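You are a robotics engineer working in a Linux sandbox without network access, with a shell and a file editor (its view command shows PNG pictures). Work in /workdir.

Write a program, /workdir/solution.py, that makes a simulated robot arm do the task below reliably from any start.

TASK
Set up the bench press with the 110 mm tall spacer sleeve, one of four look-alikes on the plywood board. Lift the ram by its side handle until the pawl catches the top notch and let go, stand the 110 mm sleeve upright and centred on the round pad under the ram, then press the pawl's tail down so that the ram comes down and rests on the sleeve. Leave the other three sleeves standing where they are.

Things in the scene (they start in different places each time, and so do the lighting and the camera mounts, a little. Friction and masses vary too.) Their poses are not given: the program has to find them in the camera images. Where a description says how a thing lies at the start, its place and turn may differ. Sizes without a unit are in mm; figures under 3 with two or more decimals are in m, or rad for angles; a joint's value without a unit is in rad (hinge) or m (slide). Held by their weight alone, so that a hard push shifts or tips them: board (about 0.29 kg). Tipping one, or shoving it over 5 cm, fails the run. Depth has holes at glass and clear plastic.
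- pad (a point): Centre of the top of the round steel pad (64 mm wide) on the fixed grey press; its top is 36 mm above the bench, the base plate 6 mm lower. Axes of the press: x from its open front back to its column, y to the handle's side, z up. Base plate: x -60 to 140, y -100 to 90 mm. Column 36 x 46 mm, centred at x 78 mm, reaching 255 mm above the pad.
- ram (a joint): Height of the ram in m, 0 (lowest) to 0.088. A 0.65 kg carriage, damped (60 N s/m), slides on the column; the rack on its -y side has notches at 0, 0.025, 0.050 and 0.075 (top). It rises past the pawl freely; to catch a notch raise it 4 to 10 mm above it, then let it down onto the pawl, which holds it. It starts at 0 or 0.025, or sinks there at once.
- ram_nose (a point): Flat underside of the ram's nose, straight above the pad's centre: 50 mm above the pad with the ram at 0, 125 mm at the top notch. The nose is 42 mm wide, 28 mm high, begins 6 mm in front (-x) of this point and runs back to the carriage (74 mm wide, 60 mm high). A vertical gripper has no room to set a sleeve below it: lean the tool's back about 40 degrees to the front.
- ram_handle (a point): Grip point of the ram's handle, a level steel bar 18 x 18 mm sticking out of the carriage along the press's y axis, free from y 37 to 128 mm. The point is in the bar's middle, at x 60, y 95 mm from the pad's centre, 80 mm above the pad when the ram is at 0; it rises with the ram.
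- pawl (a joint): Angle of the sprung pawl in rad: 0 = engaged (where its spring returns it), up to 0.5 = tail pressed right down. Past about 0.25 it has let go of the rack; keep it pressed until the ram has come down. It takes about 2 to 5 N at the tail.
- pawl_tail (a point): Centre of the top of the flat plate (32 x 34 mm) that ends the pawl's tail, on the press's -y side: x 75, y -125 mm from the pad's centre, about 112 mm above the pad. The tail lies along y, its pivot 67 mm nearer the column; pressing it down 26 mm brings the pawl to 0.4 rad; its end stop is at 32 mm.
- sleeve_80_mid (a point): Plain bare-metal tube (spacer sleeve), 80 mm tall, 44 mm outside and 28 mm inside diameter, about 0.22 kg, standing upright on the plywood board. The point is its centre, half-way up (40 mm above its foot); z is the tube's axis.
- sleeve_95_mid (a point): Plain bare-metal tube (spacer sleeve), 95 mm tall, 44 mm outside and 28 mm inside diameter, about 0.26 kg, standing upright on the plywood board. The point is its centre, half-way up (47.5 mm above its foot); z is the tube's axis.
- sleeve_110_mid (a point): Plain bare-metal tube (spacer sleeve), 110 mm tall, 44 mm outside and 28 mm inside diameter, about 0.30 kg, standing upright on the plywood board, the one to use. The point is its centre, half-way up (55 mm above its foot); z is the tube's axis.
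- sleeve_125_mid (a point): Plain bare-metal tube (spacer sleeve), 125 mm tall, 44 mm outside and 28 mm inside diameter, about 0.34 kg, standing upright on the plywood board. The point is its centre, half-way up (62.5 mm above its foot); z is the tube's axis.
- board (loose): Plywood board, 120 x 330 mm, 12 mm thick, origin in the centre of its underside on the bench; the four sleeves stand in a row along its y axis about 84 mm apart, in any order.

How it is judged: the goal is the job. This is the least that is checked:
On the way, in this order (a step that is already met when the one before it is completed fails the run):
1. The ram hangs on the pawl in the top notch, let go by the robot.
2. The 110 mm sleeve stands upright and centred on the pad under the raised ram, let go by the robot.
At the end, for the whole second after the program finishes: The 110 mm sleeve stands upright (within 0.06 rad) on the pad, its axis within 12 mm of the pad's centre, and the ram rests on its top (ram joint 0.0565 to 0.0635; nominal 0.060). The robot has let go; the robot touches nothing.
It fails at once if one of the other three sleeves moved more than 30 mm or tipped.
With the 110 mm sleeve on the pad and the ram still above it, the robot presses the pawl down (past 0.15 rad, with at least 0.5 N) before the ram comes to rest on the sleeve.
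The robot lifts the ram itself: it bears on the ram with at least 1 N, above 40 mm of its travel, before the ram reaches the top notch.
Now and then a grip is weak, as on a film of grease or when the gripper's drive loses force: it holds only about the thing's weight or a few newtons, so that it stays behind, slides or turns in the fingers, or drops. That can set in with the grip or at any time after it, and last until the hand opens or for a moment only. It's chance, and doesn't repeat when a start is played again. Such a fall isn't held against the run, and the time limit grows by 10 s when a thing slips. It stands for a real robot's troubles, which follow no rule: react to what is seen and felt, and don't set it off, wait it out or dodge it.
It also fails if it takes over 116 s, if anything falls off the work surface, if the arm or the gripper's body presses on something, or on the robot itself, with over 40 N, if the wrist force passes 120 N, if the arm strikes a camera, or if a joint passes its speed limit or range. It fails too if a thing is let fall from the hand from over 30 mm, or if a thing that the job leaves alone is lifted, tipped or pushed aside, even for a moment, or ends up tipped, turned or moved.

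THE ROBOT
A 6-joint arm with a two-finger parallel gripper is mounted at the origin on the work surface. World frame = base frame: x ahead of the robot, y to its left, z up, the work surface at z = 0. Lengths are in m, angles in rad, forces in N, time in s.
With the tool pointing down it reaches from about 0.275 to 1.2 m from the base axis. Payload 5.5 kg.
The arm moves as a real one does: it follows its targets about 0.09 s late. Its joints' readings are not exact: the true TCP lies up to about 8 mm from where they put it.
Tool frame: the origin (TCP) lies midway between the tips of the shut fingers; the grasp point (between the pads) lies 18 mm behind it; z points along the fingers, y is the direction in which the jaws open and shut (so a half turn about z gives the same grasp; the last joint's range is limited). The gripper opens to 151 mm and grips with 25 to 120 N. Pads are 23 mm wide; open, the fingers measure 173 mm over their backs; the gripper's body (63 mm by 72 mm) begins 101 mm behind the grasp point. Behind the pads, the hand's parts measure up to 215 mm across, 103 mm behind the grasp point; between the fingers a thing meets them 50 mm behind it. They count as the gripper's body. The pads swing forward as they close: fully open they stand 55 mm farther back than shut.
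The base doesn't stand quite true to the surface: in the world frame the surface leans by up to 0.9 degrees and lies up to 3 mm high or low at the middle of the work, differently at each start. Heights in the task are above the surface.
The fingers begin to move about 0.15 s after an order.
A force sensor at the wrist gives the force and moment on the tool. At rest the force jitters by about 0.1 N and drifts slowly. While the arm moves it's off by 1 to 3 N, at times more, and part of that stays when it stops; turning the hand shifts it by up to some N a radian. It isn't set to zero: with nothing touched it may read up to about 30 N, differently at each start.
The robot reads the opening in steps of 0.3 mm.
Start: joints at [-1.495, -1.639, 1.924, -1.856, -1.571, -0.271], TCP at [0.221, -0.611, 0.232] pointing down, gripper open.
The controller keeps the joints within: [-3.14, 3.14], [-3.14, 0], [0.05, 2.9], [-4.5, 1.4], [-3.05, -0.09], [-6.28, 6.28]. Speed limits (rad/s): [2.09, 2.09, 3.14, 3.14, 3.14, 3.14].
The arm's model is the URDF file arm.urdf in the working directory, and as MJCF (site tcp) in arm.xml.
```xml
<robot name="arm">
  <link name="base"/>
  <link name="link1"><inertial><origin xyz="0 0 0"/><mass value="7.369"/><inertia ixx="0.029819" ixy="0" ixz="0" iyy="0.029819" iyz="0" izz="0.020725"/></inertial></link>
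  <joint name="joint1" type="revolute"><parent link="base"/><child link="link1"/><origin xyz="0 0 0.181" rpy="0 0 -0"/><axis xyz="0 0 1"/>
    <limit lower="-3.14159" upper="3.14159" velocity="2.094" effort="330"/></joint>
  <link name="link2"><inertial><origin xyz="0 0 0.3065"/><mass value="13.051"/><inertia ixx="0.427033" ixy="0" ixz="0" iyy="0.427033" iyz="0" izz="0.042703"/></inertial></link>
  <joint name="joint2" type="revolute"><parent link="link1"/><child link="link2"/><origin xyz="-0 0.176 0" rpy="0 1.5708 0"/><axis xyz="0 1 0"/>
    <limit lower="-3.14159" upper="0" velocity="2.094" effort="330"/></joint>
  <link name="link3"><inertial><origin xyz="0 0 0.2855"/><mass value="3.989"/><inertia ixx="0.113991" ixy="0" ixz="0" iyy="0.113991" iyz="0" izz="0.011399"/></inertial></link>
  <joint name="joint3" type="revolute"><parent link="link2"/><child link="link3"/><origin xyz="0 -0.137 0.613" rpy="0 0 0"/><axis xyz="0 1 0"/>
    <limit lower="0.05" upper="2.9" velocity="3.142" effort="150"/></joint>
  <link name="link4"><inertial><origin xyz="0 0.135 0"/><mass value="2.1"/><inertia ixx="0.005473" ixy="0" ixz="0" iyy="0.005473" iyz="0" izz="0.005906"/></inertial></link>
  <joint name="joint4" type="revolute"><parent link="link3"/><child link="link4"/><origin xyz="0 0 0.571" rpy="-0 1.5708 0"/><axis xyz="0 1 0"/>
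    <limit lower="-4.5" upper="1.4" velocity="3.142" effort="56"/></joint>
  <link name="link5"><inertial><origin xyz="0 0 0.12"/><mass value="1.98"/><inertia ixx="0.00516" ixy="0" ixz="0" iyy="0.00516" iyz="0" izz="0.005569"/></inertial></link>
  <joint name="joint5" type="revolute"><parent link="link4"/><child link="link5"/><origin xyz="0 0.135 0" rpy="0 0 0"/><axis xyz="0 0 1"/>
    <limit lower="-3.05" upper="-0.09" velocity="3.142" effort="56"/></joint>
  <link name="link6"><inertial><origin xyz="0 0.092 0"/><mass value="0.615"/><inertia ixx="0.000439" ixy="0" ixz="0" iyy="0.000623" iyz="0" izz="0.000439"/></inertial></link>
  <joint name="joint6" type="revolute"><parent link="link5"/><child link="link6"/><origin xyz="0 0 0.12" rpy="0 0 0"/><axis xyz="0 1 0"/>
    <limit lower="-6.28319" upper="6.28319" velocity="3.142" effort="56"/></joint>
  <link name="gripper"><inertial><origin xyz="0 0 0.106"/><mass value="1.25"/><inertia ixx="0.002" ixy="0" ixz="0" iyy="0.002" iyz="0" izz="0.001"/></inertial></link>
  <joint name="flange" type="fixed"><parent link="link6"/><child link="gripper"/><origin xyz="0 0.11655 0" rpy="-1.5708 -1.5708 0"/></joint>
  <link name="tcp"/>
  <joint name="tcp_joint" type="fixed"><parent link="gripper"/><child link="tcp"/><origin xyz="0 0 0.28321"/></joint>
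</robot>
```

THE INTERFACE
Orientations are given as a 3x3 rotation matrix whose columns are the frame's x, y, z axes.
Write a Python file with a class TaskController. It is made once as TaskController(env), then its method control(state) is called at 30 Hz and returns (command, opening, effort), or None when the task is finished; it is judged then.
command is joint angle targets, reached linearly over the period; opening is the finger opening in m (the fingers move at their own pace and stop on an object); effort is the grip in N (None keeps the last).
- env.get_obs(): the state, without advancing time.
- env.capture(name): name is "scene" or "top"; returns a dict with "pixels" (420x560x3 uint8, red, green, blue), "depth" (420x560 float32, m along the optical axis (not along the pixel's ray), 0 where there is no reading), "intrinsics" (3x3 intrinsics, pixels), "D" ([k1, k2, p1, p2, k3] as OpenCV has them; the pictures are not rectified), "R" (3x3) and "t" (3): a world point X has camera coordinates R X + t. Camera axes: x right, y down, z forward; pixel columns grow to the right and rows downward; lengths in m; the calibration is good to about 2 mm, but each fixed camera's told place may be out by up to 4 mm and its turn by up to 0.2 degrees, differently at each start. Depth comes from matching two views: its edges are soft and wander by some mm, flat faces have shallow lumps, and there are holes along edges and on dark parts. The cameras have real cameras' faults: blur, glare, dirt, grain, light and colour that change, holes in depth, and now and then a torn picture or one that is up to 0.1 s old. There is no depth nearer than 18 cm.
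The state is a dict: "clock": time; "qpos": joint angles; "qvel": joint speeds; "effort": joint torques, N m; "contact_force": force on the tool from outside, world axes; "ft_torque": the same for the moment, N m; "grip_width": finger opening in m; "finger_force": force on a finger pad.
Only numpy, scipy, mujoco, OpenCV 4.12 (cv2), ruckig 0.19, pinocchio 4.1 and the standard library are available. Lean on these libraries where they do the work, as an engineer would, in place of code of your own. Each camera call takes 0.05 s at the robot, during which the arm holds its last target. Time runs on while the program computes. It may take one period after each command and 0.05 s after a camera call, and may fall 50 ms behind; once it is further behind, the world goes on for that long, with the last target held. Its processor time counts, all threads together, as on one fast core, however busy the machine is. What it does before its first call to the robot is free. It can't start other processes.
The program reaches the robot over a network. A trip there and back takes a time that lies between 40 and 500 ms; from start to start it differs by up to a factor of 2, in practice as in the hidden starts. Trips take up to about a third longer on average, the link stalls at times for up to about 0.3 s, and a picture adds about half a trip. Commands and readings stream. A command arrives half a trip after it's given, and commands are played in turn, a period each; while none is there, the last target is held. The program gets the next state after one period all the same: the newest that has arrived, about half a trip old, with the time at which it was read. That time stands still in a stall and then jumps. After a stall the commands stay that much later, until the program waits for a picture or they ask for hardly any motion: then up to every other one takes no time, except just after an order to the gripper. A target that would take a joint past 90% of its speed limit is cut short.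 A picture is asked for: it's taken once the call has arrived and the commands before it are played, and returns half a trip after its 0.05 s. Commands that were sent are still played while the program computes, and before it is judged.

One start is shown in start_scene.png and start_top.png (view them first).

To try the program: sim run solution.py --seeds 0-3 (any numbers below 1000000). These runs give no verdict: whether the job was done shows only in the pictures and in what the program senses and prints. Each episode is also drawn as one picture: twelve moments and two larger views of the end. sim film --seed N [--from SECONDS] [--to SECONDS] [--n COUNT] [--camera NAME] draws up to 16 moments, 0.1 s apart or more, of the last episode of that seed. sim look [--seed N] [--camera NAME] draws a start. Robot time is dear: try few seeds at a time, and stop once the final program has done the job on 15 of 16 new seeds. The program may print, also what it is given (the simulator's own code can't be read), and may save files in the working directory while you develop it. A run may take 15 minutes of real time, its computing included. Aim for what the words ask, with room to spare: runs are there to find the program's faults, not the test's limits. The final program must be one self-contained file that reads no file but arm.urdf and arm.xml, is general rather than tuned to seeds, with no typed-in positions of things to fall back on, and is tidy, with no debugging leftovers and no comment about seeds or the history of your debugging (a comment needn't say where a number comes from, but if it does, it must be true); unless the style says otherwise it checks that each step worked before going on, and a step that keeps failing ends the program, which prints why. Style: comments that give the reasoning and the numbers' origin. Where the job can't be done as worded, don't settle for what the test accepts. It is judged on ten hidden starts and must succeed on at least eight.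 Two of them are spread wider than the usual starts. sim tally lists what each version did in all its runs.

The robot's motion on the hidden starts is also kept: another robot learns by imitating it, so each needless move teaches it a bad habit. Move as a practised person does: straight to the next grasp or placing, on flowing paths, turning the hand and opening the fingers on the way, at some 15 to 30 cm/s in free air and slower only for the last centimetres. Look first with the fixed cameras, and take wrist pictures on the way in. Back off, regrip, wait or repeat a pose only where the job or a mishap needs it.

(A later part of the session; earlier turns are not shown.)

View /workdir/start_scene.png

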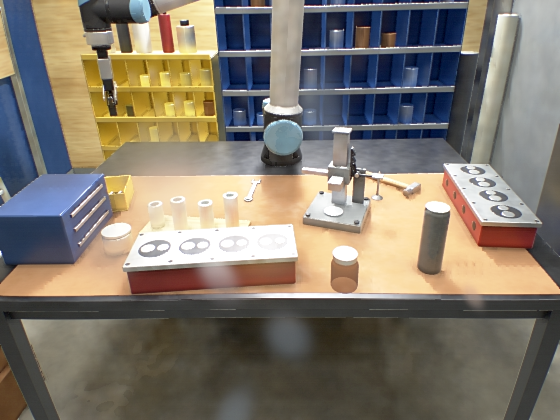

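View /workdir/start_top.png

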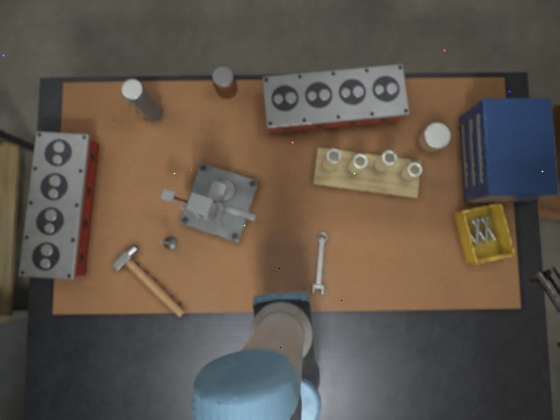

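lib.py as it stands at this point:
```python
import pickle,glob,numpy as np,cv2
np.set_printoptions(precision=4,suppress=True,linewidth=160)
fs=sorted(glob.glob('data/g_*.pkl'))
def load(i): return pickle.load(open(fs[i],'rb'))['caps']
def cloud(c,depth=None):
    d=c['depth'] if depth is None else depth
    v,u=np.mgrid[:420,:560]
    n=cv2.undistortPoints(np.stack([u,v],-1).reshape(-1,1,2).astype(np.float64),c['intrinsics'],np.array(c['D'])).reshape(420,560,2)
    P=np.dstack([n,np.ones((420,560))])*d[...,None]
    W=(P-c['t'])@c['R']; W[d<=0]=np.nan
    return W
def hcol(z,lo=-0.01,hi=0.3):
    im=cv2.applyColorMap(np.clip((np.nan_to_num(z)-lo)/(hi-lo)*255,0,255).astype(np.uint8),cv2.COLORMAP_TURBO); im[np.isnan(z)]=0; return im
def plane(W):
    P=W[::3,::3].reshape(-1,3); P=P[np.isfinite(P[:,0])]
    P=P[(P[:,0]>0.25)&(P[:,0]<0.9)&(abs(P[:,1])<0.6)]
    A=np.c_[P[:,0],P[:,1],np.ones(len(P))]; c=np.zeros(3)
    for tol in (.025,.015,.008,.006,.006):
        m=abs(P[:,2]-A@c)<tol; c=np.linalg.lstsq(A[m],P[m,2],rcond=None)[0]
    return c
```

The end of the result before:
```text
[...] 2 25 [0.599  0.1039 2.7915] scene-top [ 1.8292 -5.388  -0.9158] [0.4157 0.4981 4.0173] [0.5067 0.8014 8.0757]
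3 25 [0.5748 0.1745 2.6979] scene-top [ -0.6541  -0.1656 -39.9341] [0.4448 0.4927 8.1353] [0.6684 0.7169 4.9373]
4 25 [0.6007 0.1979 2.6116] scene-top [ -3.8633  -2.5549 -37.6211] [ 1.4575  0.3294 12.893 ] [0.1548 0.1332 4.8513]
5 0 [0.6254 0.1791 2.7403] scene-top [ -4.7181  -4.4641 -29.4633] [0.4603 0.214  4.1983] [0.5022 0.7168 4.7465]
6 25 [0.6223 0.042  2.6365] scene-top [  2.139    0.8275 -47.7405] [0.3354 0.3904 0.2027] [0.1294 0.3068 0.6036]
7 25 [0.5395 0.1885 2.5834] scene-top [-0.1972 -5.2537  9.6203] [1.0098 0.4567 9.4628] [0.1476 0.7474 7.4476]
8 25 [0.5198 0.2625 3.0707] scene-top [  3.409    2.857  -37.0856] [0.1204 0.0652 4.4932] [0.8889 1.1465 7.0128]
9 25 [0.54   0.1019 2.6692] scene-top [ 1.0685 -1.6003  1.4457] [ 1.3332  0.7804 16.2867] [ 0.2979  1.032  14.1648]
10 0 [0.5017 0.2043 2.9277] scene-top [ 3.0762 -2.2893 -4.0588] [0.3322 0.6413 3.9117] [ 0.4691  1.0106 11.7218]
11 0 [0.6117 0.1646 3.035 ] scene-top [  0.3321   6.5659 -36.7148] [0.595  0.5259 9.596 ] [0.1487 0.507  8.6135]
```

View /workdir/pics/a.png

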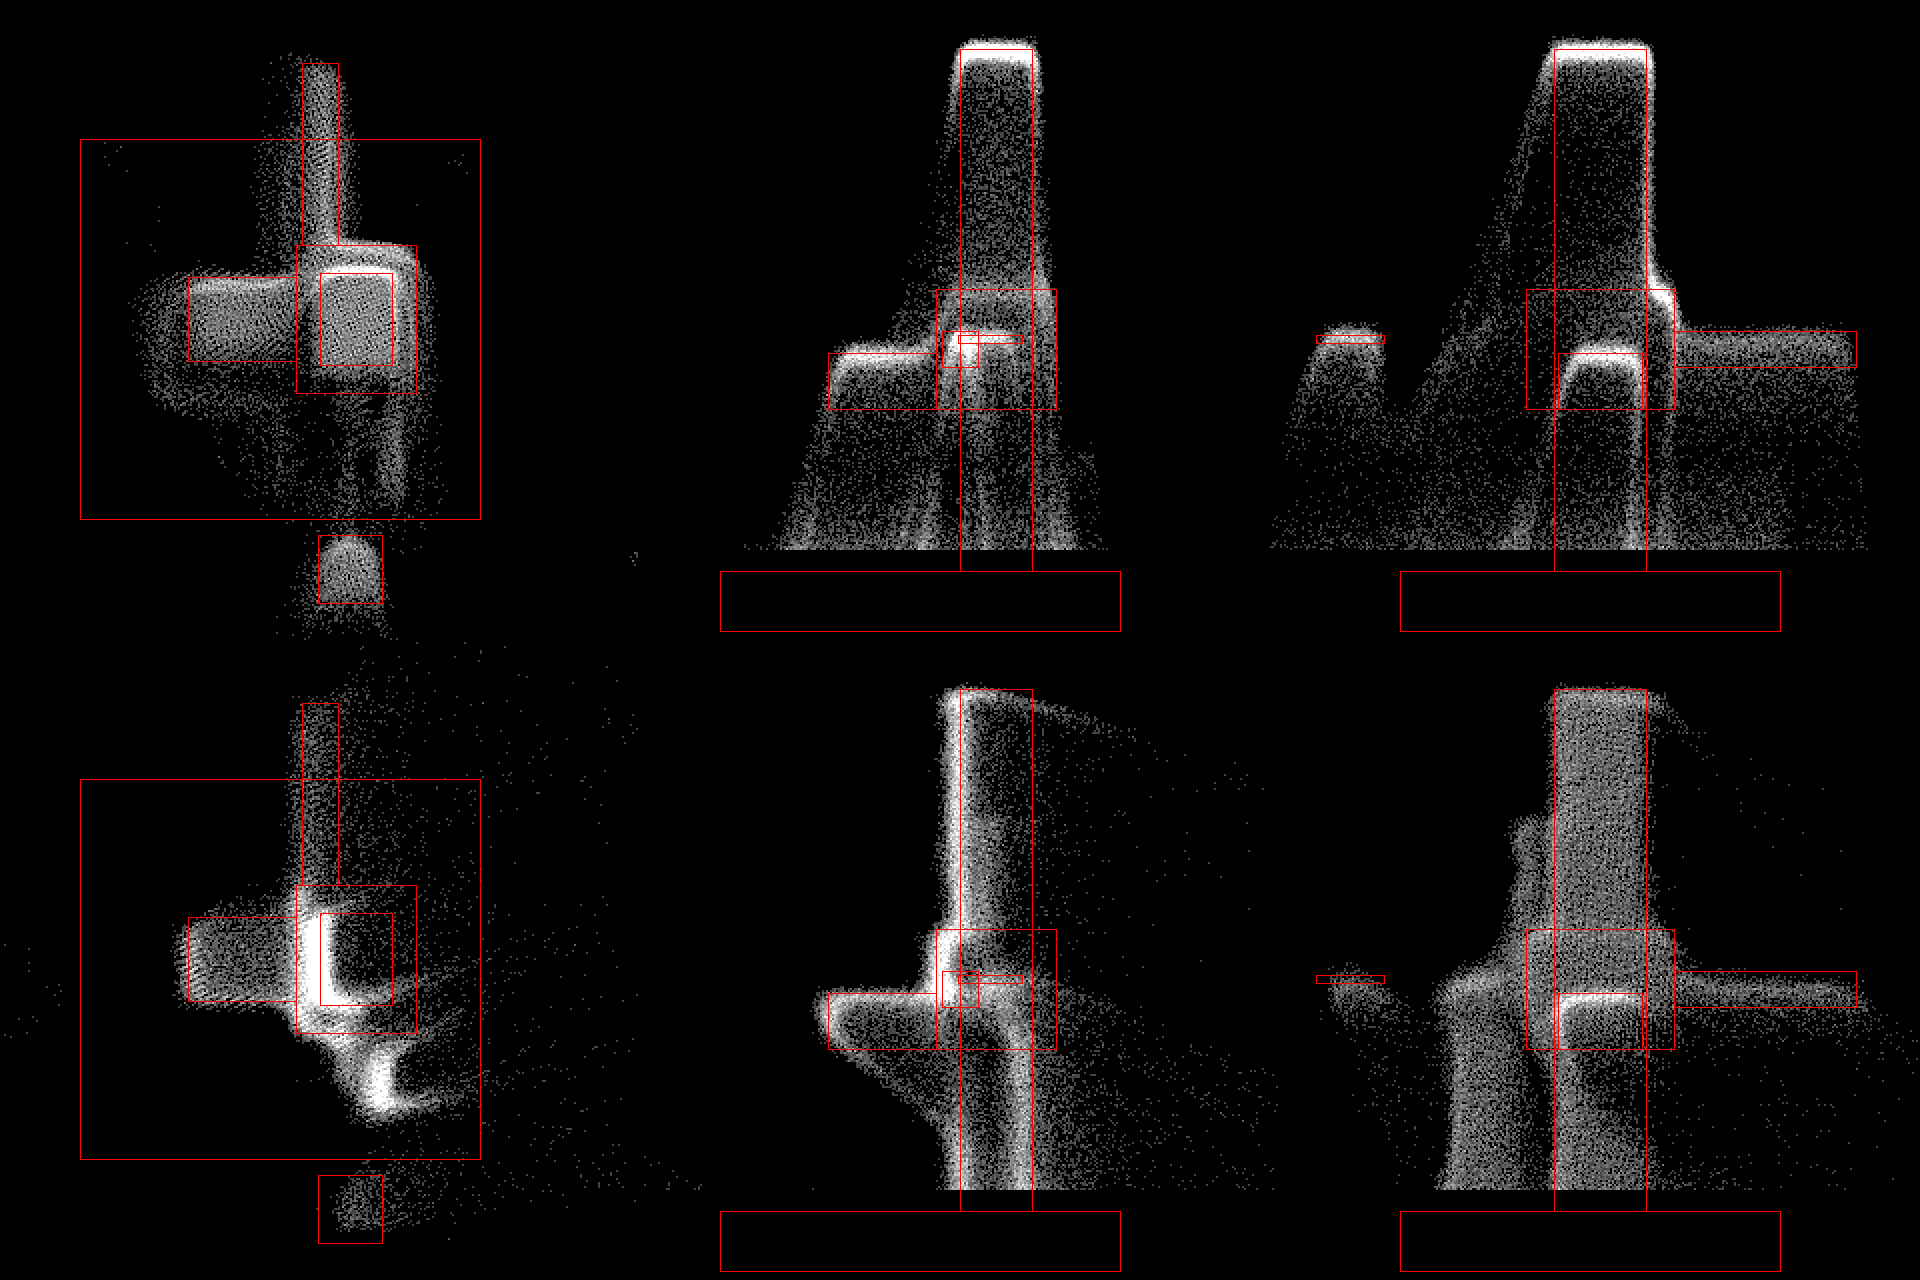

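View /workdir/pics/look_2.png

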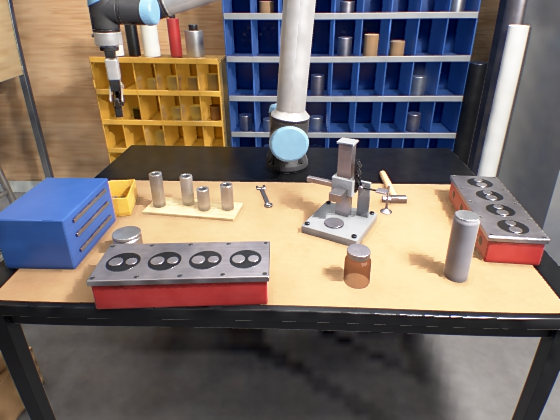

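```bash
cd /workdir; cat > rend.py <<'E'
from lib import *
from scipy.optimize import least_squares
from scipy.spatial.transform import Rotation as Ro
class View:
    def __init__(s,c):
        W=cloud(c); p=plane(W); n=np.array([-p[0],-p[1],1]); n/=np.linalg.norm(n)
        R=Ro.from_rotvec(np.cross([0,0,1],n)).as_matrix()
        s.o=(-c['R'].T@c['t']-[0,0,p[2]])@R
        s.rays=((cloud(c,np.ones((420,560)))+c['R'].T@c['t'])@R).astype(np.float32)
        s.R=c['R']@R; s.K=c['intrinsics']; s.D=np.array(c['D']); s.depth=c['depth']; s.pix=c['pixels']
        s.P=(W-[0,0,p[2]])@R
    def proj(s,P):
        return cv2.projectPoints(np.asarray(P,float).reshape(-1,3),cv2.Rodrigues(s.R)[0],-s.R@s.o,s.K,s.D)[0][:,0]
    def roi(s,P,m=6):
        u=s.proj(P); a=np.maximum(u.min(0).astype(int)-m,0); b=u.max(0).astype(int)+m
        return np.s_[a[1]:b[1],a[0]:b[0]]
def castbox(o,d,B):
    inv=1/d; out=np.full(d.shape[1],9,np.float32)
    for b in B:
        t0=(b[0::2]-o).astype(np.float32)[:,None]*inv; t1=(b[1::2]-o).astype(np.float32)[:,None]*inv
        n=np.minimum(t0,t1).max(0); f=np.maximum(t0,t1).min(0)
        out=np.where((n<f)&(n<out),n,out)
    return out
def casttube(o,d,ro,ri,z0,z1):
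    a=d[0]**2+d[1]**2; b=-(o[0]*d[0]+o[1]*d[1])/a; c=(o[0]**2+o[1]**2)/a-b*b
    ho=np.sqrt(np.maximum(ro*ro/a-c,0)); hi=np.sqrt(np.maximum(ri*ri/a-c,0))
    ta,tb=(z0-o[2])/d[2],(z1-o[2])/d[2]
    n=np.maximum(b-ho,np.minimum(ta,tb)); f=np.minimum(b+ho,np.maximum(ta,tb))
    n=np.where(abs(n-b)<hi,b+hi,n)
    return np.where(n<f,n,9)
def corners(B): return np.array([[b[i],b[2+j],b[4+k]] for b in B for i in(0,1) for j in (0,1) for k in (0,1)])
FIX=np.array([[-60,140,-100,90,-36,-6],[60,96,-23,23,-6,255],[56,100,-27,27,249,255],[59,91,-142,-108,108,112],[71,79,-108,-45,104,112],[86,102,-78,-44,-6,118]])/1000
MOV=np.array([[50,106,-37,37,50,110],[-6,50,-21,21,50,78],[51,69,37,128,71,89],[68,82,-44,-30,60,165]])/1000
def boxes(r,F=FIX,M=MOV): return np.vstack([F,M+np.array([0,0,0,0,r,r])])
def render(v,roi,x,B,sig):
    R=Ro.from_euler('z',x[2]).as_matrix(); o=(v.o-[x[0],x[1],.036])@R
    rays=v.rays[roi]; d=(R.T.astype(np.float32)@rays.reshape(-1,3).T)
    t=np.minimum(np.minimum(castbox(o,d,B),casttube(o,d,.032,0,-.006,0)),np.where(d[2]<-.05,-v.o[2]/d[2],9))
    return cv2.GaussianBlur(t.reshape(rays.shape[:2]).astype(np.float32),(0,0),sig)
def fit(f,x,steps,it=6,sc=.006):
    x=np.array(x,float)
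    for _ in range(it):
        r=f(x); J=np.array([(f(x+e)-f(x-e))/2 for e in np.diag(steps)]).T
        g=np.sqrt((J*J).sum(1)); s2=sc**2+g**2
        w=1/(s2+r*r)
        x-=np.linalg.solve((J*w[:,None]).T@J+1e-3*np.eye(len(x)),(J*w[:,None]).T@r)*steps
    return x
E
cat > v5.py <<'E'
from rend import *
import time
poses=pickle.load(open('data/poses.pkl','rb')); out={}
ims=[]
for i in range(12):
    V=[View(c) for c in load(i)[:6]]; r,x0,_=poses[i]; B=boxes(r/1000); xs=[];cs=[]
    for k,v in enumerate(V):
        roi=v.roi(corners(B)@Ro.from_euler('z',x0[2]).as_matrix().T+[x0[0],x0[1],.036]); D=v.depth[roi]; m=D>0
        t=time.time();x=fit(lambda x:(render(v,roi,x,B,1.3)-D)[m],x0,np.array([.0015,.0015,.015]));xs.append(x);t=time.time()-t
        cs.append([np.log1p(((render(v,roi,x,B,s)-D)[m]/.005)**2).mean() for s in(.5,.8,1.,1.3,1.6,2.)])
        if k<2 and i<4:
            e=render(v,roi,x,B,1.3)-D; e[~m]=np.nan; ims.append(cv2.resize(hcol(e,-.03,.03),(480,480),interpolation=0))
    xs=np.array(xs); cs=np.array(cs);print(i,r,xs[0::2].mean(0),'scene-top',(xs[1::2].mean(0)-xs[0::2].mean(0))*1000,xs[0::2].std(0)*1000,xs[1::2].std(0)*1000,round(t,2),cs[::2].mean(0).round(2),cs[1::2].mean(0).round(2))
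    out[i]=(r,xs[0::2].mean(0),xs[1::2].mean(0))
pickle.dump(out,open('data/poses2.pkl','wb'))
cv2.imwrite('pics/a.png',np.vstack([np.hstack(ims[0::2]),np.hstack(ims[1::2])]))
E
OMP_NUM_THREADS=1 python3 v5.py
```

View /workdir/pics/a.png

```text
0 25 [0.5859 0.1755 2.7648] scene-top [ 1.0055 -0.5951  8.2537] [0.0875 0.0573 1.3941] [0.1411 0.6511 5.4227] 0.02 [0.6  0.56 0.54 0.54 0.57 0.66] [1.88 1.88 1.89 1.91 1.97 2.07]
1 0 [0.6113 0.2444 2.7902] scene-top [-9.8075  2.327  13.2217] [0.2522 0.1059 2.1696] [0.0793 0.3442 1.7938] 0.02 [0.62 0.58 0.57 0.56 0.59 0.66] [2.15 2.15 2.15 2.17 2.22 2.32]
2 25 [0.5984 0.1039 2.8067] scene-top [ 3.331  -4.8096 -0.1995] [0.2359 0.23   1.6388] [0.4561 0.3782 3.0366] 0.02 [0.63 0.57 0.55 0.53 0.55 0.63] [1.97 1.97 1.97 1.99 2.04 2.15]
3 25 [0.5729 0.1739 2.6782] scene-top [1.6066 1.33   3.5182] [0.4355 0.0981 3.2177] [0.4498 0.4379 5.4043] 0.02 [0.59 0.56 0.55 0.55 0.57 0.64] [1.94 1.93 1.93 1.94 1.99 2.11]
4 25 [0.6003 0.1974 2.6046] scene-top [-1.7977 -0.5419  3.759 ] [0.1295 0.122  5.5504] [0.0497 0.3537 2.7972] 0.02 [0.56 0.51 0.49 0.48 0.51 0.6 ] [1.82 1.83 1.83 1.86 1.91 2.  ]
5 0 [0.6244 0.1788 2.7394] scene-top [-3.059  -3.577  -3.2507] [0.2367 0.1471 3.7934] [0.2818 0.0259 1.47  ] 0.02 [0.59 0.53 0.5  0.49 0.52 0.61] [1.63 1.63 1.63 1.65 1.7  1.79]
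6 25 [0.6205 0.0406 2.6179] scene-top [ 5.4711  2.2981 -0.2953] [0.0872 0.5194 1.6097] [0.2304 0.4747 6.4071] 0.03 [0.65 0.6  0.57 0.55 0.58 0.66] [2.62 2.62 2.63 2.66 2.7  2.8 ]
7 25 [0.5395 0.1881 2.5917] scene-top [ 0.4639 -3.8253 21.8081] [0.196  0.5073 3.2947] [0.1998 1.094  9.3594] 0.02 [0.58 0.53 0.51 0.5  0.53 0.61] [1.87 1.86 1.87 1.88 1.93 2.03]
8 25 [0.5182 0.2605 3.0421] scene-top [ 5.3356  2.4518 23.0349] [0.2169 0.3864 1.1995] [0.7562 0.9301 8.1426] 0.02 [0.7  0.66 0.64 0.64 0.67 0.76] [1.96 1.95 1.96 1.99 2.05 2.18]
9 25 [0.54   0.1016 2.6682] scene-top [ 2.2454 -2.1378  9.3704] [0.1023 0.3454 4.4538] [0.2139 0.5677 1.6724] 0.02 [0.57 0.52 0.5  0.5  0.54 0.64] [2.42 2.42 2.42 2.43 2.48 2.59]
10 0 [0.5002 0.2028 2.9143] scene-top [ 4.3883 -4.8473 26.2383] [0.3124 0.3221 3.3753] [0.3511 0.5704 4.0214] 0.02 [0.63 0.57 0.54 0.53 0.56 0.65] [1.98 1.99 2.   2.04 2.1  2.2 ]
11 0 [0.6108 0.164  3.0432] scene-top [ 1.2517  2.1305 -8.784 ] [0.2463 0.3948 2.5648] [0.2757 0.5016 5.9148] 0.02 [0.69 0.63 0.61 0.6  0.63 0.71] [2.09 2.09 2.09 2.12 2.18 2.3 ]
```

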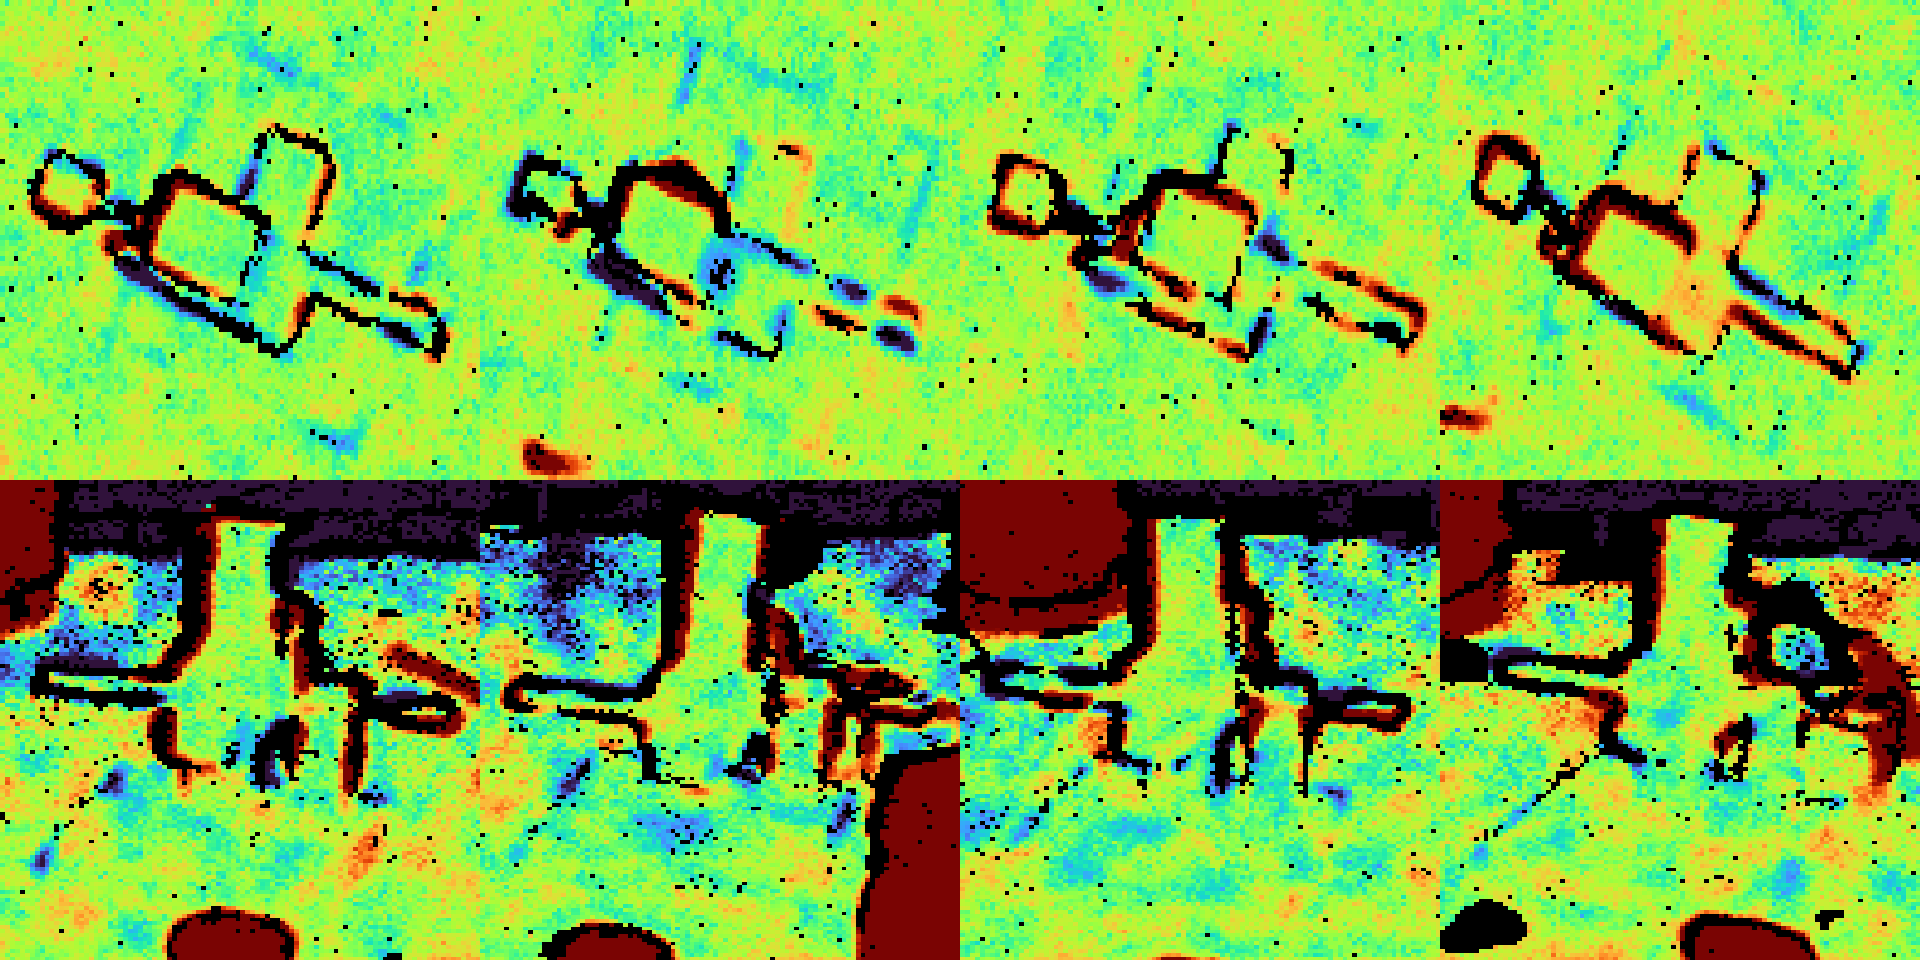

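```bash
cd /workdir; cat > v6.py <<'E'
from rend import *
poses=pickle.load(open('data/poses2.pkl','rb'))
res={}
for i in range(12):
    V=[View(c) for c in load(i)[:2]]
    for k,v in enumerate(V):
        r=poses[i][0];x0=poses[i][1+k]
        for grow in (0,.001,.002):
          B=boxes(r/1000)+np.array([-1,1,-1,1,0,0])*grow
          roi=v.roi(corners(boxes(.025))@Ro.from_euler('z',x0[2]).as_matrix().T+[x0[0],x0[1],.036]); D=v.depth[roi]; m=D>0
          T=render(v,roi,x0,B,.01)
          for mode in('lin','inv'):
            for s in (.8,1.,1.3,1.6):
                E=cv2.GaussianBlur(T,(0,0),s) if mode=='lin' else 1/cv2.GaussianBlur(1/T,(0,0),s)
                res.setdefault((k,grow,mode,s),[]).append(np.log1p(((E-D)[m]/.01)**2).mean())
for k in sorted(res): print(k,np.mean(res[k]).round(3))
v=View(load(0)[1]); print(v.depth[195,230:250].round(3)); print(v.depth[175:190,239].round(3))
E
python3 v6.py
```

```text
(0, 0, 'inv', 0.8) 0.243
(0, 0, 'inv', 1.0) 0.231
(0, 0, 'inv', 1.3) 0.227
(0, 0, 'inv', 1.6) 0.244
(0, 0, 'lin', 0.8) 0.244
(0, 0, 'lin', 1.0) 0.232
(0, 0, 'lin', 1.3) 0.229
(0, 0, 'lin', 1.6) 0.246
(0, 0.001, 'inv', 0.8) 0.26
(0, 0.001, 'inv', 1.0) 0.251
(0, 0.001, 'inv', 1.3) 0.251
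(0, 0.001, 'inv', 1.6) 0.269
(0, 0.001, 'lin', 0.8) 0.258
(0, 0.001, 'lin', 1.0) 0.248
(0, 0.001, 'lin', 1.3) 0.246
(0, 0.001, 'lin', 1.6) 0.262
(0, 0.002, 'inv', 0.8) 0.303
(0, 0.002, 'inv', 1.0) 0.301
(0, 0.002, 'inv', 1.3) 0.308
(0, 0.002, 'inv', 1.6) 0.327
(0, 0.002, 'lin', 0.8) 0.298
(0, 0.002, 'lin', 1.0) 0.294
(0, 0.002, 'lin', 1.3) 0.297
(0, 0.002, 'lin', 1.6) 0.313
(1, 0, 'inv', 0.8) 1.371
(1, 0, 'inv', 1.0) 1.375
(1, 0, 'inv', 1.3) 1.392
(1, 0, 'inv', 1.6) 1.425
(1, 0, 'lin', 0.8) 1.375
(1, 0, 'lin', 1.0) 1.381
(1, 0, 'lin', 1.3) 1.401
(1, 0, 'lin', 1.6) 1.437
(1, 0.001, 'inv', 0.8) 1.374
(1, 0.001, 'inv', 1.0) 1.375
(1, 0.001, 'inv', 1.3) 1.389
(1, 0.001, 'inv', 1.6) 1.42
(1, 0.001, 'lin', 0.8) 1.375
(1, 0.001, 'lin', 1.0) 1.377
(1, 0.001, 'lin', 1.3) 1.391
(1, 0.001, 'lin', 1.6) 1.424
(1, 0.002, 'inv', 0.8) 1.391
(1, 0.002, 'inv', 1.0) 1.392
(1, 0.002, 'inv', 1.3) 1.404
(1, 0.002, 'inv', 1.6) 1.434
(1, 0.002, 'lin', 0.8) 1.39
(1, 0.002, 'lin', 1.0) 1.39
(1, 0.002, 'lin', 1.3) 1.401
(1, 0.002, 'lin', 1.6) 1.431
[0.    0.    0.    1.41  1.392 1.396 1.395 1.39  1.388 1.393 1.394 1.393 0.    1.412 0.    0.    1.544 1.569 1.58  1.571]
[1.738 1.723 1.686 0.    0.    1.436 1.414 1.397 0.    1.381 1.384 1.381 1.388 1.381 1.38 ]
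```

```bash
cd /workdir; cat > v7.py <<'E'
from rend import *
from scipy import ndimage as ni
import itertools,time
poses=pickle.load(open('data/poses2.pkl','rb'))
def soft(T,far,m,sig):
    return cv2.GaussianBlur(np.where(m,np.minimum(T,far),0).astype(np.float32),(0,0),sig)/np.maximum(cv2.GaussianBlur(m.astype(np.float32),(0,0),sig),1e-3)
def cands(v,press):
    P=v.P.reshape(-1,3); P=P[(P[:,2]>.07)&(P[:,2]<.16)]
    g=.004; H=np.histogram2d(P[:,0],P[:,1],bins=[np.arange(.15,1.05,g),np.arange(-.8,.8,g)])[0]>0
    r=np.hypot(*np.mgrid[-11:12,-11:12])*g
    a=(r>.012)&(r<.023); b=(r>.031)&(r<.043)
    S=cv2.filter2D(H.astype(np.float32),-1,a/a.sum()-1.5*b/b.sum())
    I=np.argwhere((S==ni.maximum_filter(S,11))&(S>.3))
    return (I+.5)*g+[.15,-.8],S[tuple(I.T)]
def rsl(v,roi,S):
    rays=v.rays[roi]; d=rays.reshape(-1,3).T
    t=(.012-v.o[2])/d[2]
    for s in S: t=np.minimum(t,casttube(v.o-[s[0],s[1],0],d,.022,.014,0,s[2]))
    return t.reshape(rays.shape[:2]).astype(np.float32)
ims=[]
for i in range(12):
    V=[View(c) for c in load(i)[:6]]
    for f in (0,2):
        c,s=cands(V[f],None); best=None
        for a,b in itertools.combinations(range(len(c)),2):
            if abs(np.linalg.norm(c[a]-c[b])-.252)>.035: continue
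            want=np.linspace(c[a],c[b],4); d=np.linalg.norm(want[:,None]-c,axis=2); k=d.argmin(1)
            if d.min(1).max()<.035 and (best is None or s[k].sum()>s[best].sum()): best=k
        xy=c[best]; o=[]
        for v in V[f:f+2]:
            S=np.c_[xy,np.full(4,.115)] if v is V[f] else S.copy()
            for rep in range(2):
              for j in range(4):
                roi=v.roi(corners([[S[j,0]-.022,S[j,0]+.022,S[j,1]-.022,S[j,1]+.022,.05,.14]]),4); D=v.depth[roi]; m=D>0
                far=((np.array([*S[j,:2],.07])-v.o)@v.R[2])+.06
                Ds=soft(D,far,m,.8)
                def res(x):
                    T=S.copy(); T[j]=x
                    return (soft(cv2.GaussianBlur(np.minimum(rsl(v,roi,T),far+.03),(0,0),1.1),far,m,.8)-Ds)[m]
                S[j]=fit(res,S[j],np.array([.0015,.0015,.003]),4)
            o.append(S.copy())
        print(i,len(c),s[best].round(2),np.sort(np.delete(s,best))[::-1][:2].round(2),(o[0][:,2]*1000-12).round(0),(o[1][:,2]*1000-12).round(0),((o[1]-o[0])[:,:2]*1000).round(0).T.ravel(),(np.linalg.norm(np.diff(o[0][:,:2],axis=0),axis=1)*1000).round(0))
    print('   press',((poses[i][2]-poses[i][1])[:2]*1000).round(0))
E
OMP_NUM_THREADS=1 python3 v7.py
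```

```text
0 11 [0.43 0.79 0.71 0.86] [0.8  0.79] [ 76. 104.  75. 120.] [ 89. 106.  76. 123.] [-2. -1. -1.  1.  2. -3. -5.  1.] [92. 77. 82.]
0 13 [0.56 0.81 0.61 0.85] [0.83 0.83] [ 77. 105.  74. 121.] [ 88. 104.  76. 123.] [-2.  2. -0. -0.  2. -2. -1.  5.] [93. 80. 82.]
   press [ 1. -1.]
1 14 [0.36 0.71 0.82 0.82] [0.82 0.74] [ 72.  99.  90. 120.] [ 71. 107.  92. 124.] [ -9. -17. -12. -13.   2.  -0.  -3.  -0.] [85. 97. 80.]
Traceback (most recent call last):
  File "/workdir/v7.py", line 31, in <module>
    S=np.c_[xy,np.full(4,.115)] if v is V[f] else S.copy()
      ~~~~~^^^^^^^^^^^^^^^^^^^^
ValueError: all the input arrays must have same number of dimensions, but the array at index 0 has 3 dimension(s) and the array at index 1 has 2 dimension(s)
```

```bash
cd /workdir; cat > v8.py <<'E'
from rend import *
from scipy import ndimage as ni
ims=[]
for i in range(12):
    V=[View(c) for c in load(i)[:4]]
    im=[]
    for v in V[2:4]:
        P=v.P.reshape(-1,3); P=P[(P[:,2]>.05)&(P[:,2]<.16)]
        g=.004; H=np.histogram2d(P[:,0],P[:,1],bins=[np.arange(.35,.85,g),np.arange(-.6,.0,g)])[0]
        im.append(np.clip(np.sqrt(H)*90,0,255).astype(np.uint8))
    ims.append(cv2.resize(np.dstack([im[0],im[0]//2+im[1]//2,im[1]]),None,fx=3,fy=3,interpolation=0))
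cv2.imwrite('pics/a.png',np.vstack([np.hstack(ims[i:i+4]) for i in(0,4,8)]))
E
python3 v8.py
```

View /workdir/pics/a.png

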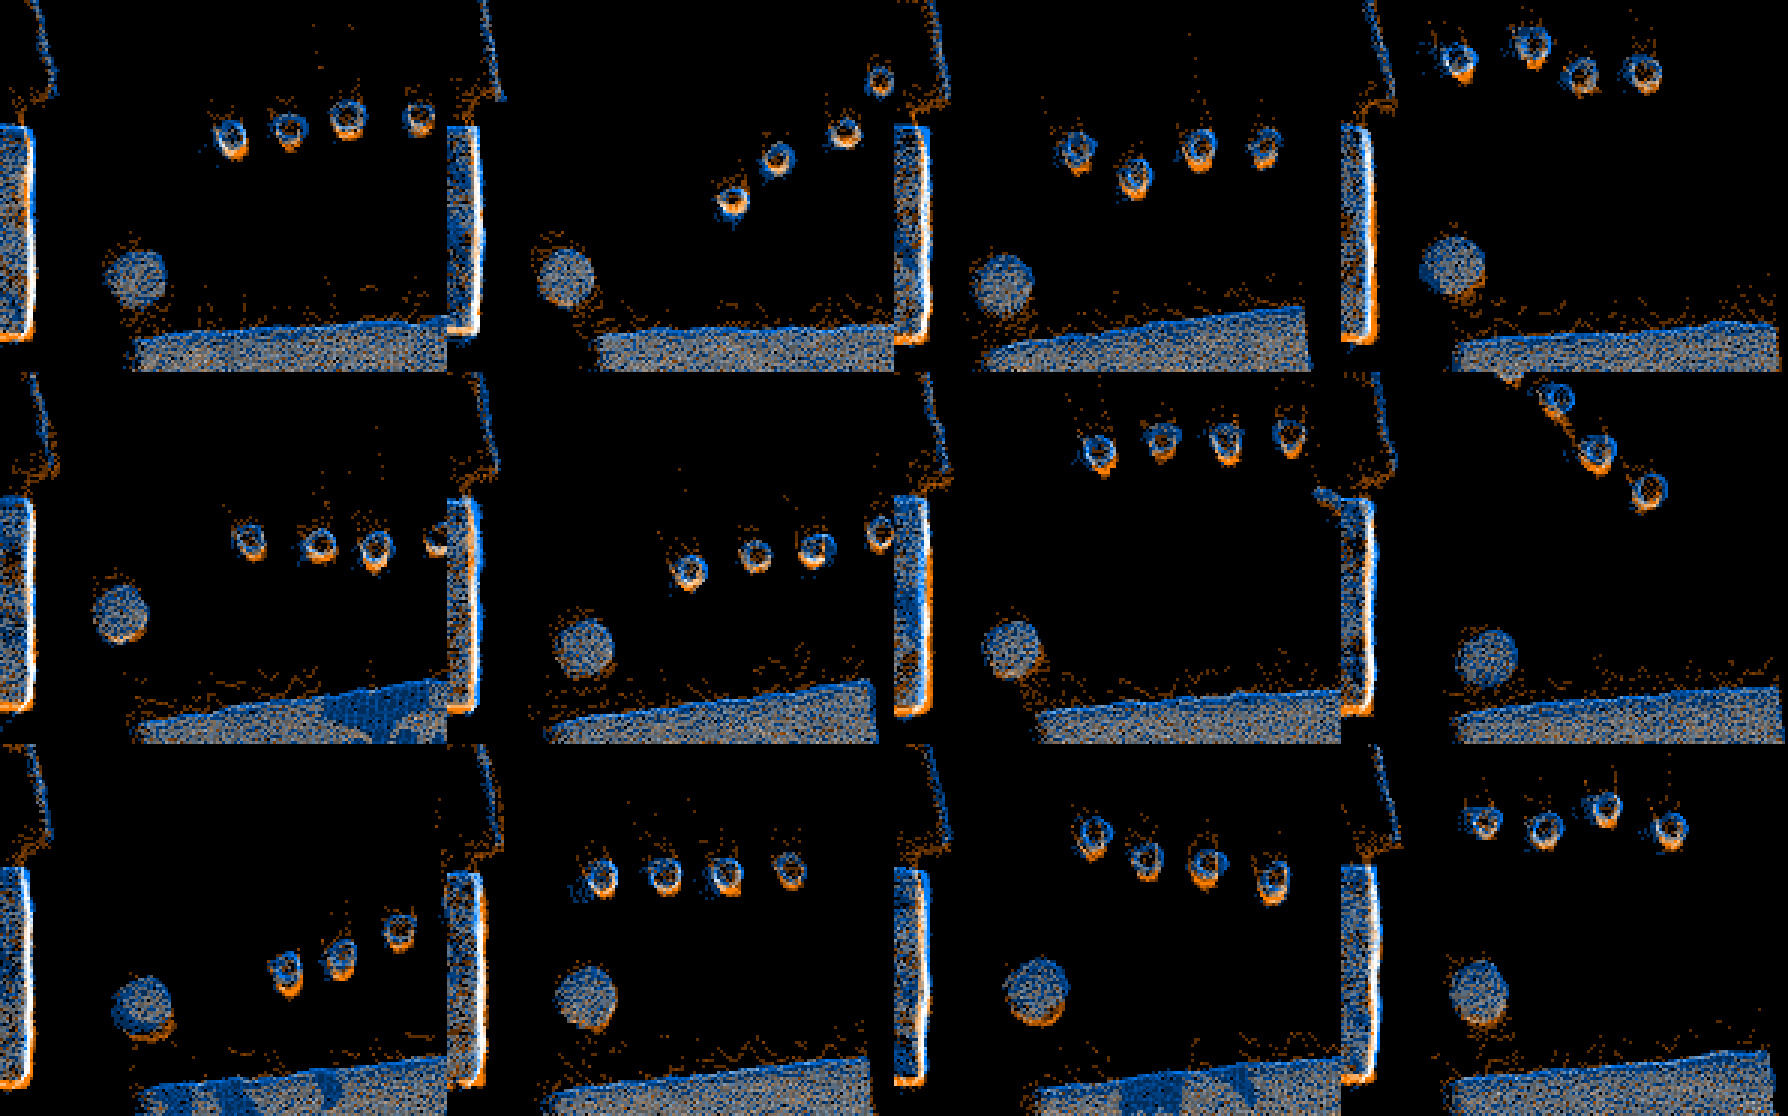

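```bash
cd /workdir; cat > hand.py <<'E'
import numpy as np, pickle, mujoco
from scipy.spatial.transform import Rotation as Ro
from scipy.ndimage import gaussian_filter1d
m=mujoco.MjModel.from_xml_path('arm.xml'); d=mujoco.MjData(m)
def fk(q):
    d.qpos[:]=q; mujoco.mj_kinematics(m,d); mujoco.mj_comPos(m,d); return d.site_xpos[0].copy(),d.site_xmat[0].reshape(3,3).copy()
def ik(q,p,R):
    q=q.copy(); J=np.zeros((6,6))
    for _ in range(8):
        a,B=fk(q); e=np.r_[p-a,Ro.from_matrix(R@B.T).as_rotvec()]; mujoco.mj_jacSite(m,d,J[:3],J[3:],0); q+=np.linalg.solve(J,e)
    return q
def rot(psi,l): return Ro.from_euler('ZY',[psi,np.pi-l]).as_matrix()
class TaskController:
    def __init__(s,env): s.env=env; s.g=s.run(); s.log=[]; s.caps=[]
    def control(s,st):
        s.st=st; r=next(s.g,None); s.log.append((st,r))
        if r is None: pickle.dump((s.log,s.caps),open('data/hand.pkl','wb'))
        return r
    def go(s,x,T):
        n=int(T*30); X=np.vstack([[s.x]*8,np.linspace(s.x,x,n),[x]*8]); X=gaussian_filter1d(X,3,axis=0,mode='nearest')
        for y in X: s.q=ik(s.q,y[:3],rot(*y[3:])); yield s.q,s.w,40
        s.x=np.array(x)
    def wait(s,T):
        for _ in range(int(T*30)): yield s.q,s.w,40
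    def run(s):
        s.q=s.st['qpos'].copy(); p,R=fk(s.q); print(p,R); s.w=.151
        psi=np.arctan2(-R[0,1],R[1,1]); print(psi); s.x=np.r_[p,psi,0]
        t=np.round(psi/np.pi)*np.pi
        yield from s.go([.6,-.3,.45,psi,0],2)
        yield from s.go([1.15,.05,.55,t,0],3)
        for w in (.151,.07,.044,0):
            s.w=w; yield from s.wait(1.5); s.caps.append((s.env.capture('scene'),s.st))
        s.w=.07
        yield from s.go([1.15,.05,.55,t+np.pi/2*np.sign(psi-t),0],2); yield from s.wait(.7)
        s.caps.append((s.env.capture('scene'),s.st))
E
sim run hand.py --seeds 3-3; ls pics
cat > v9.py <<'E'
from lib import *
from hand import fk
log,caps=pickle.load(open('data/hand.pkl','rb'))
ims=[]
for c,st in caps:
    p,R=fk(st['qpos']); a,z=np.meshgrid(np.arange(-120,120,.5),np.arange(-330,20,.5))
    ax=R[:,1] if abs(R[1,1])>.7 else R[:,0]
    X=p+a[...,None]*ax/1000+z[...,None]*R[:,2]/1000
    u=cv2.projectPoints(X.reshape(-1,3),cv2.Rodrigues(c['R'])[0],c['t'],c['intrinsics'],np.array(c['D']))[0].reshape(*a.shape,2).astype(np.float32)
    im=cv2.remap(c['pixels'][:,:,::-1].copy(),u[...,0],u[...,1],cv2.INTER_CUBIC)
    for k in range(-100,101,20):
        for j in range(-320,1,20): cv2.circle(im,(2*(k+120),2*(j+330)),2 if k%100==0 or j%100==0 else 1,(0,0,255) if k%100==0 or j%100==0 else (0,255,0),-1)
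    ims.append(im); print(st['grip_width'])
cv2.imwrite('pics/a.png',np.hstack(ims[:2]+ims[3:]))
for i,(st,r) in enumerate(log[:-1]):
    if i%4==0: print(i,round(st['clock'],2),r[1],round(st['grip_width'],4),st['contact_force'].round(1),round(st['finger_force'],1),(1000*(fk(r[0])[0]-fk(st['qpos'])[0])).round(1))
E
python3 v9.py
```

View /workdir/pics/a.png

```text
seed 3: stopped at 6.52 s: the arm or the gripper's body pressed on something with over 40 N (arm forearm on head_back_c1) (6.52 s)
  peaks (forces smoothed over 0.04 s; joint_speed as a share of its limit): {'wrist_N': 30.61, 'joint_speed': 0.93}
  printed:
    [ 0.22096051 -0.6113162   0.23200655] [[ 3.39910569e-01 -9.40457762e-01  5.30714307e-05]
     [-9.40457764e-01 -3.39910569e-01  1.61055049e-05]
     [ 2.89299311e-06 -5.53858704e-05 -9.99999998e-01]]
    1.9176181299839146
seed 3 drawn, picture: /workdir/pics/film_13_3.png
1 run
S.png
T.png
a.png
b.png
film_13_3.png
look_2.png
Traceback (most recent call last):
  File "/workdir/v9.py", line 3, in <module>
    log,caps=pickle.load(open('data/hand.pkl','rb'))
                         ~~~~^^^^^^^^^^^^^^^^^^^^^^
FileNotFoundError: [Errno 2] No such file or directory: 'data/hand.pkl'
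```

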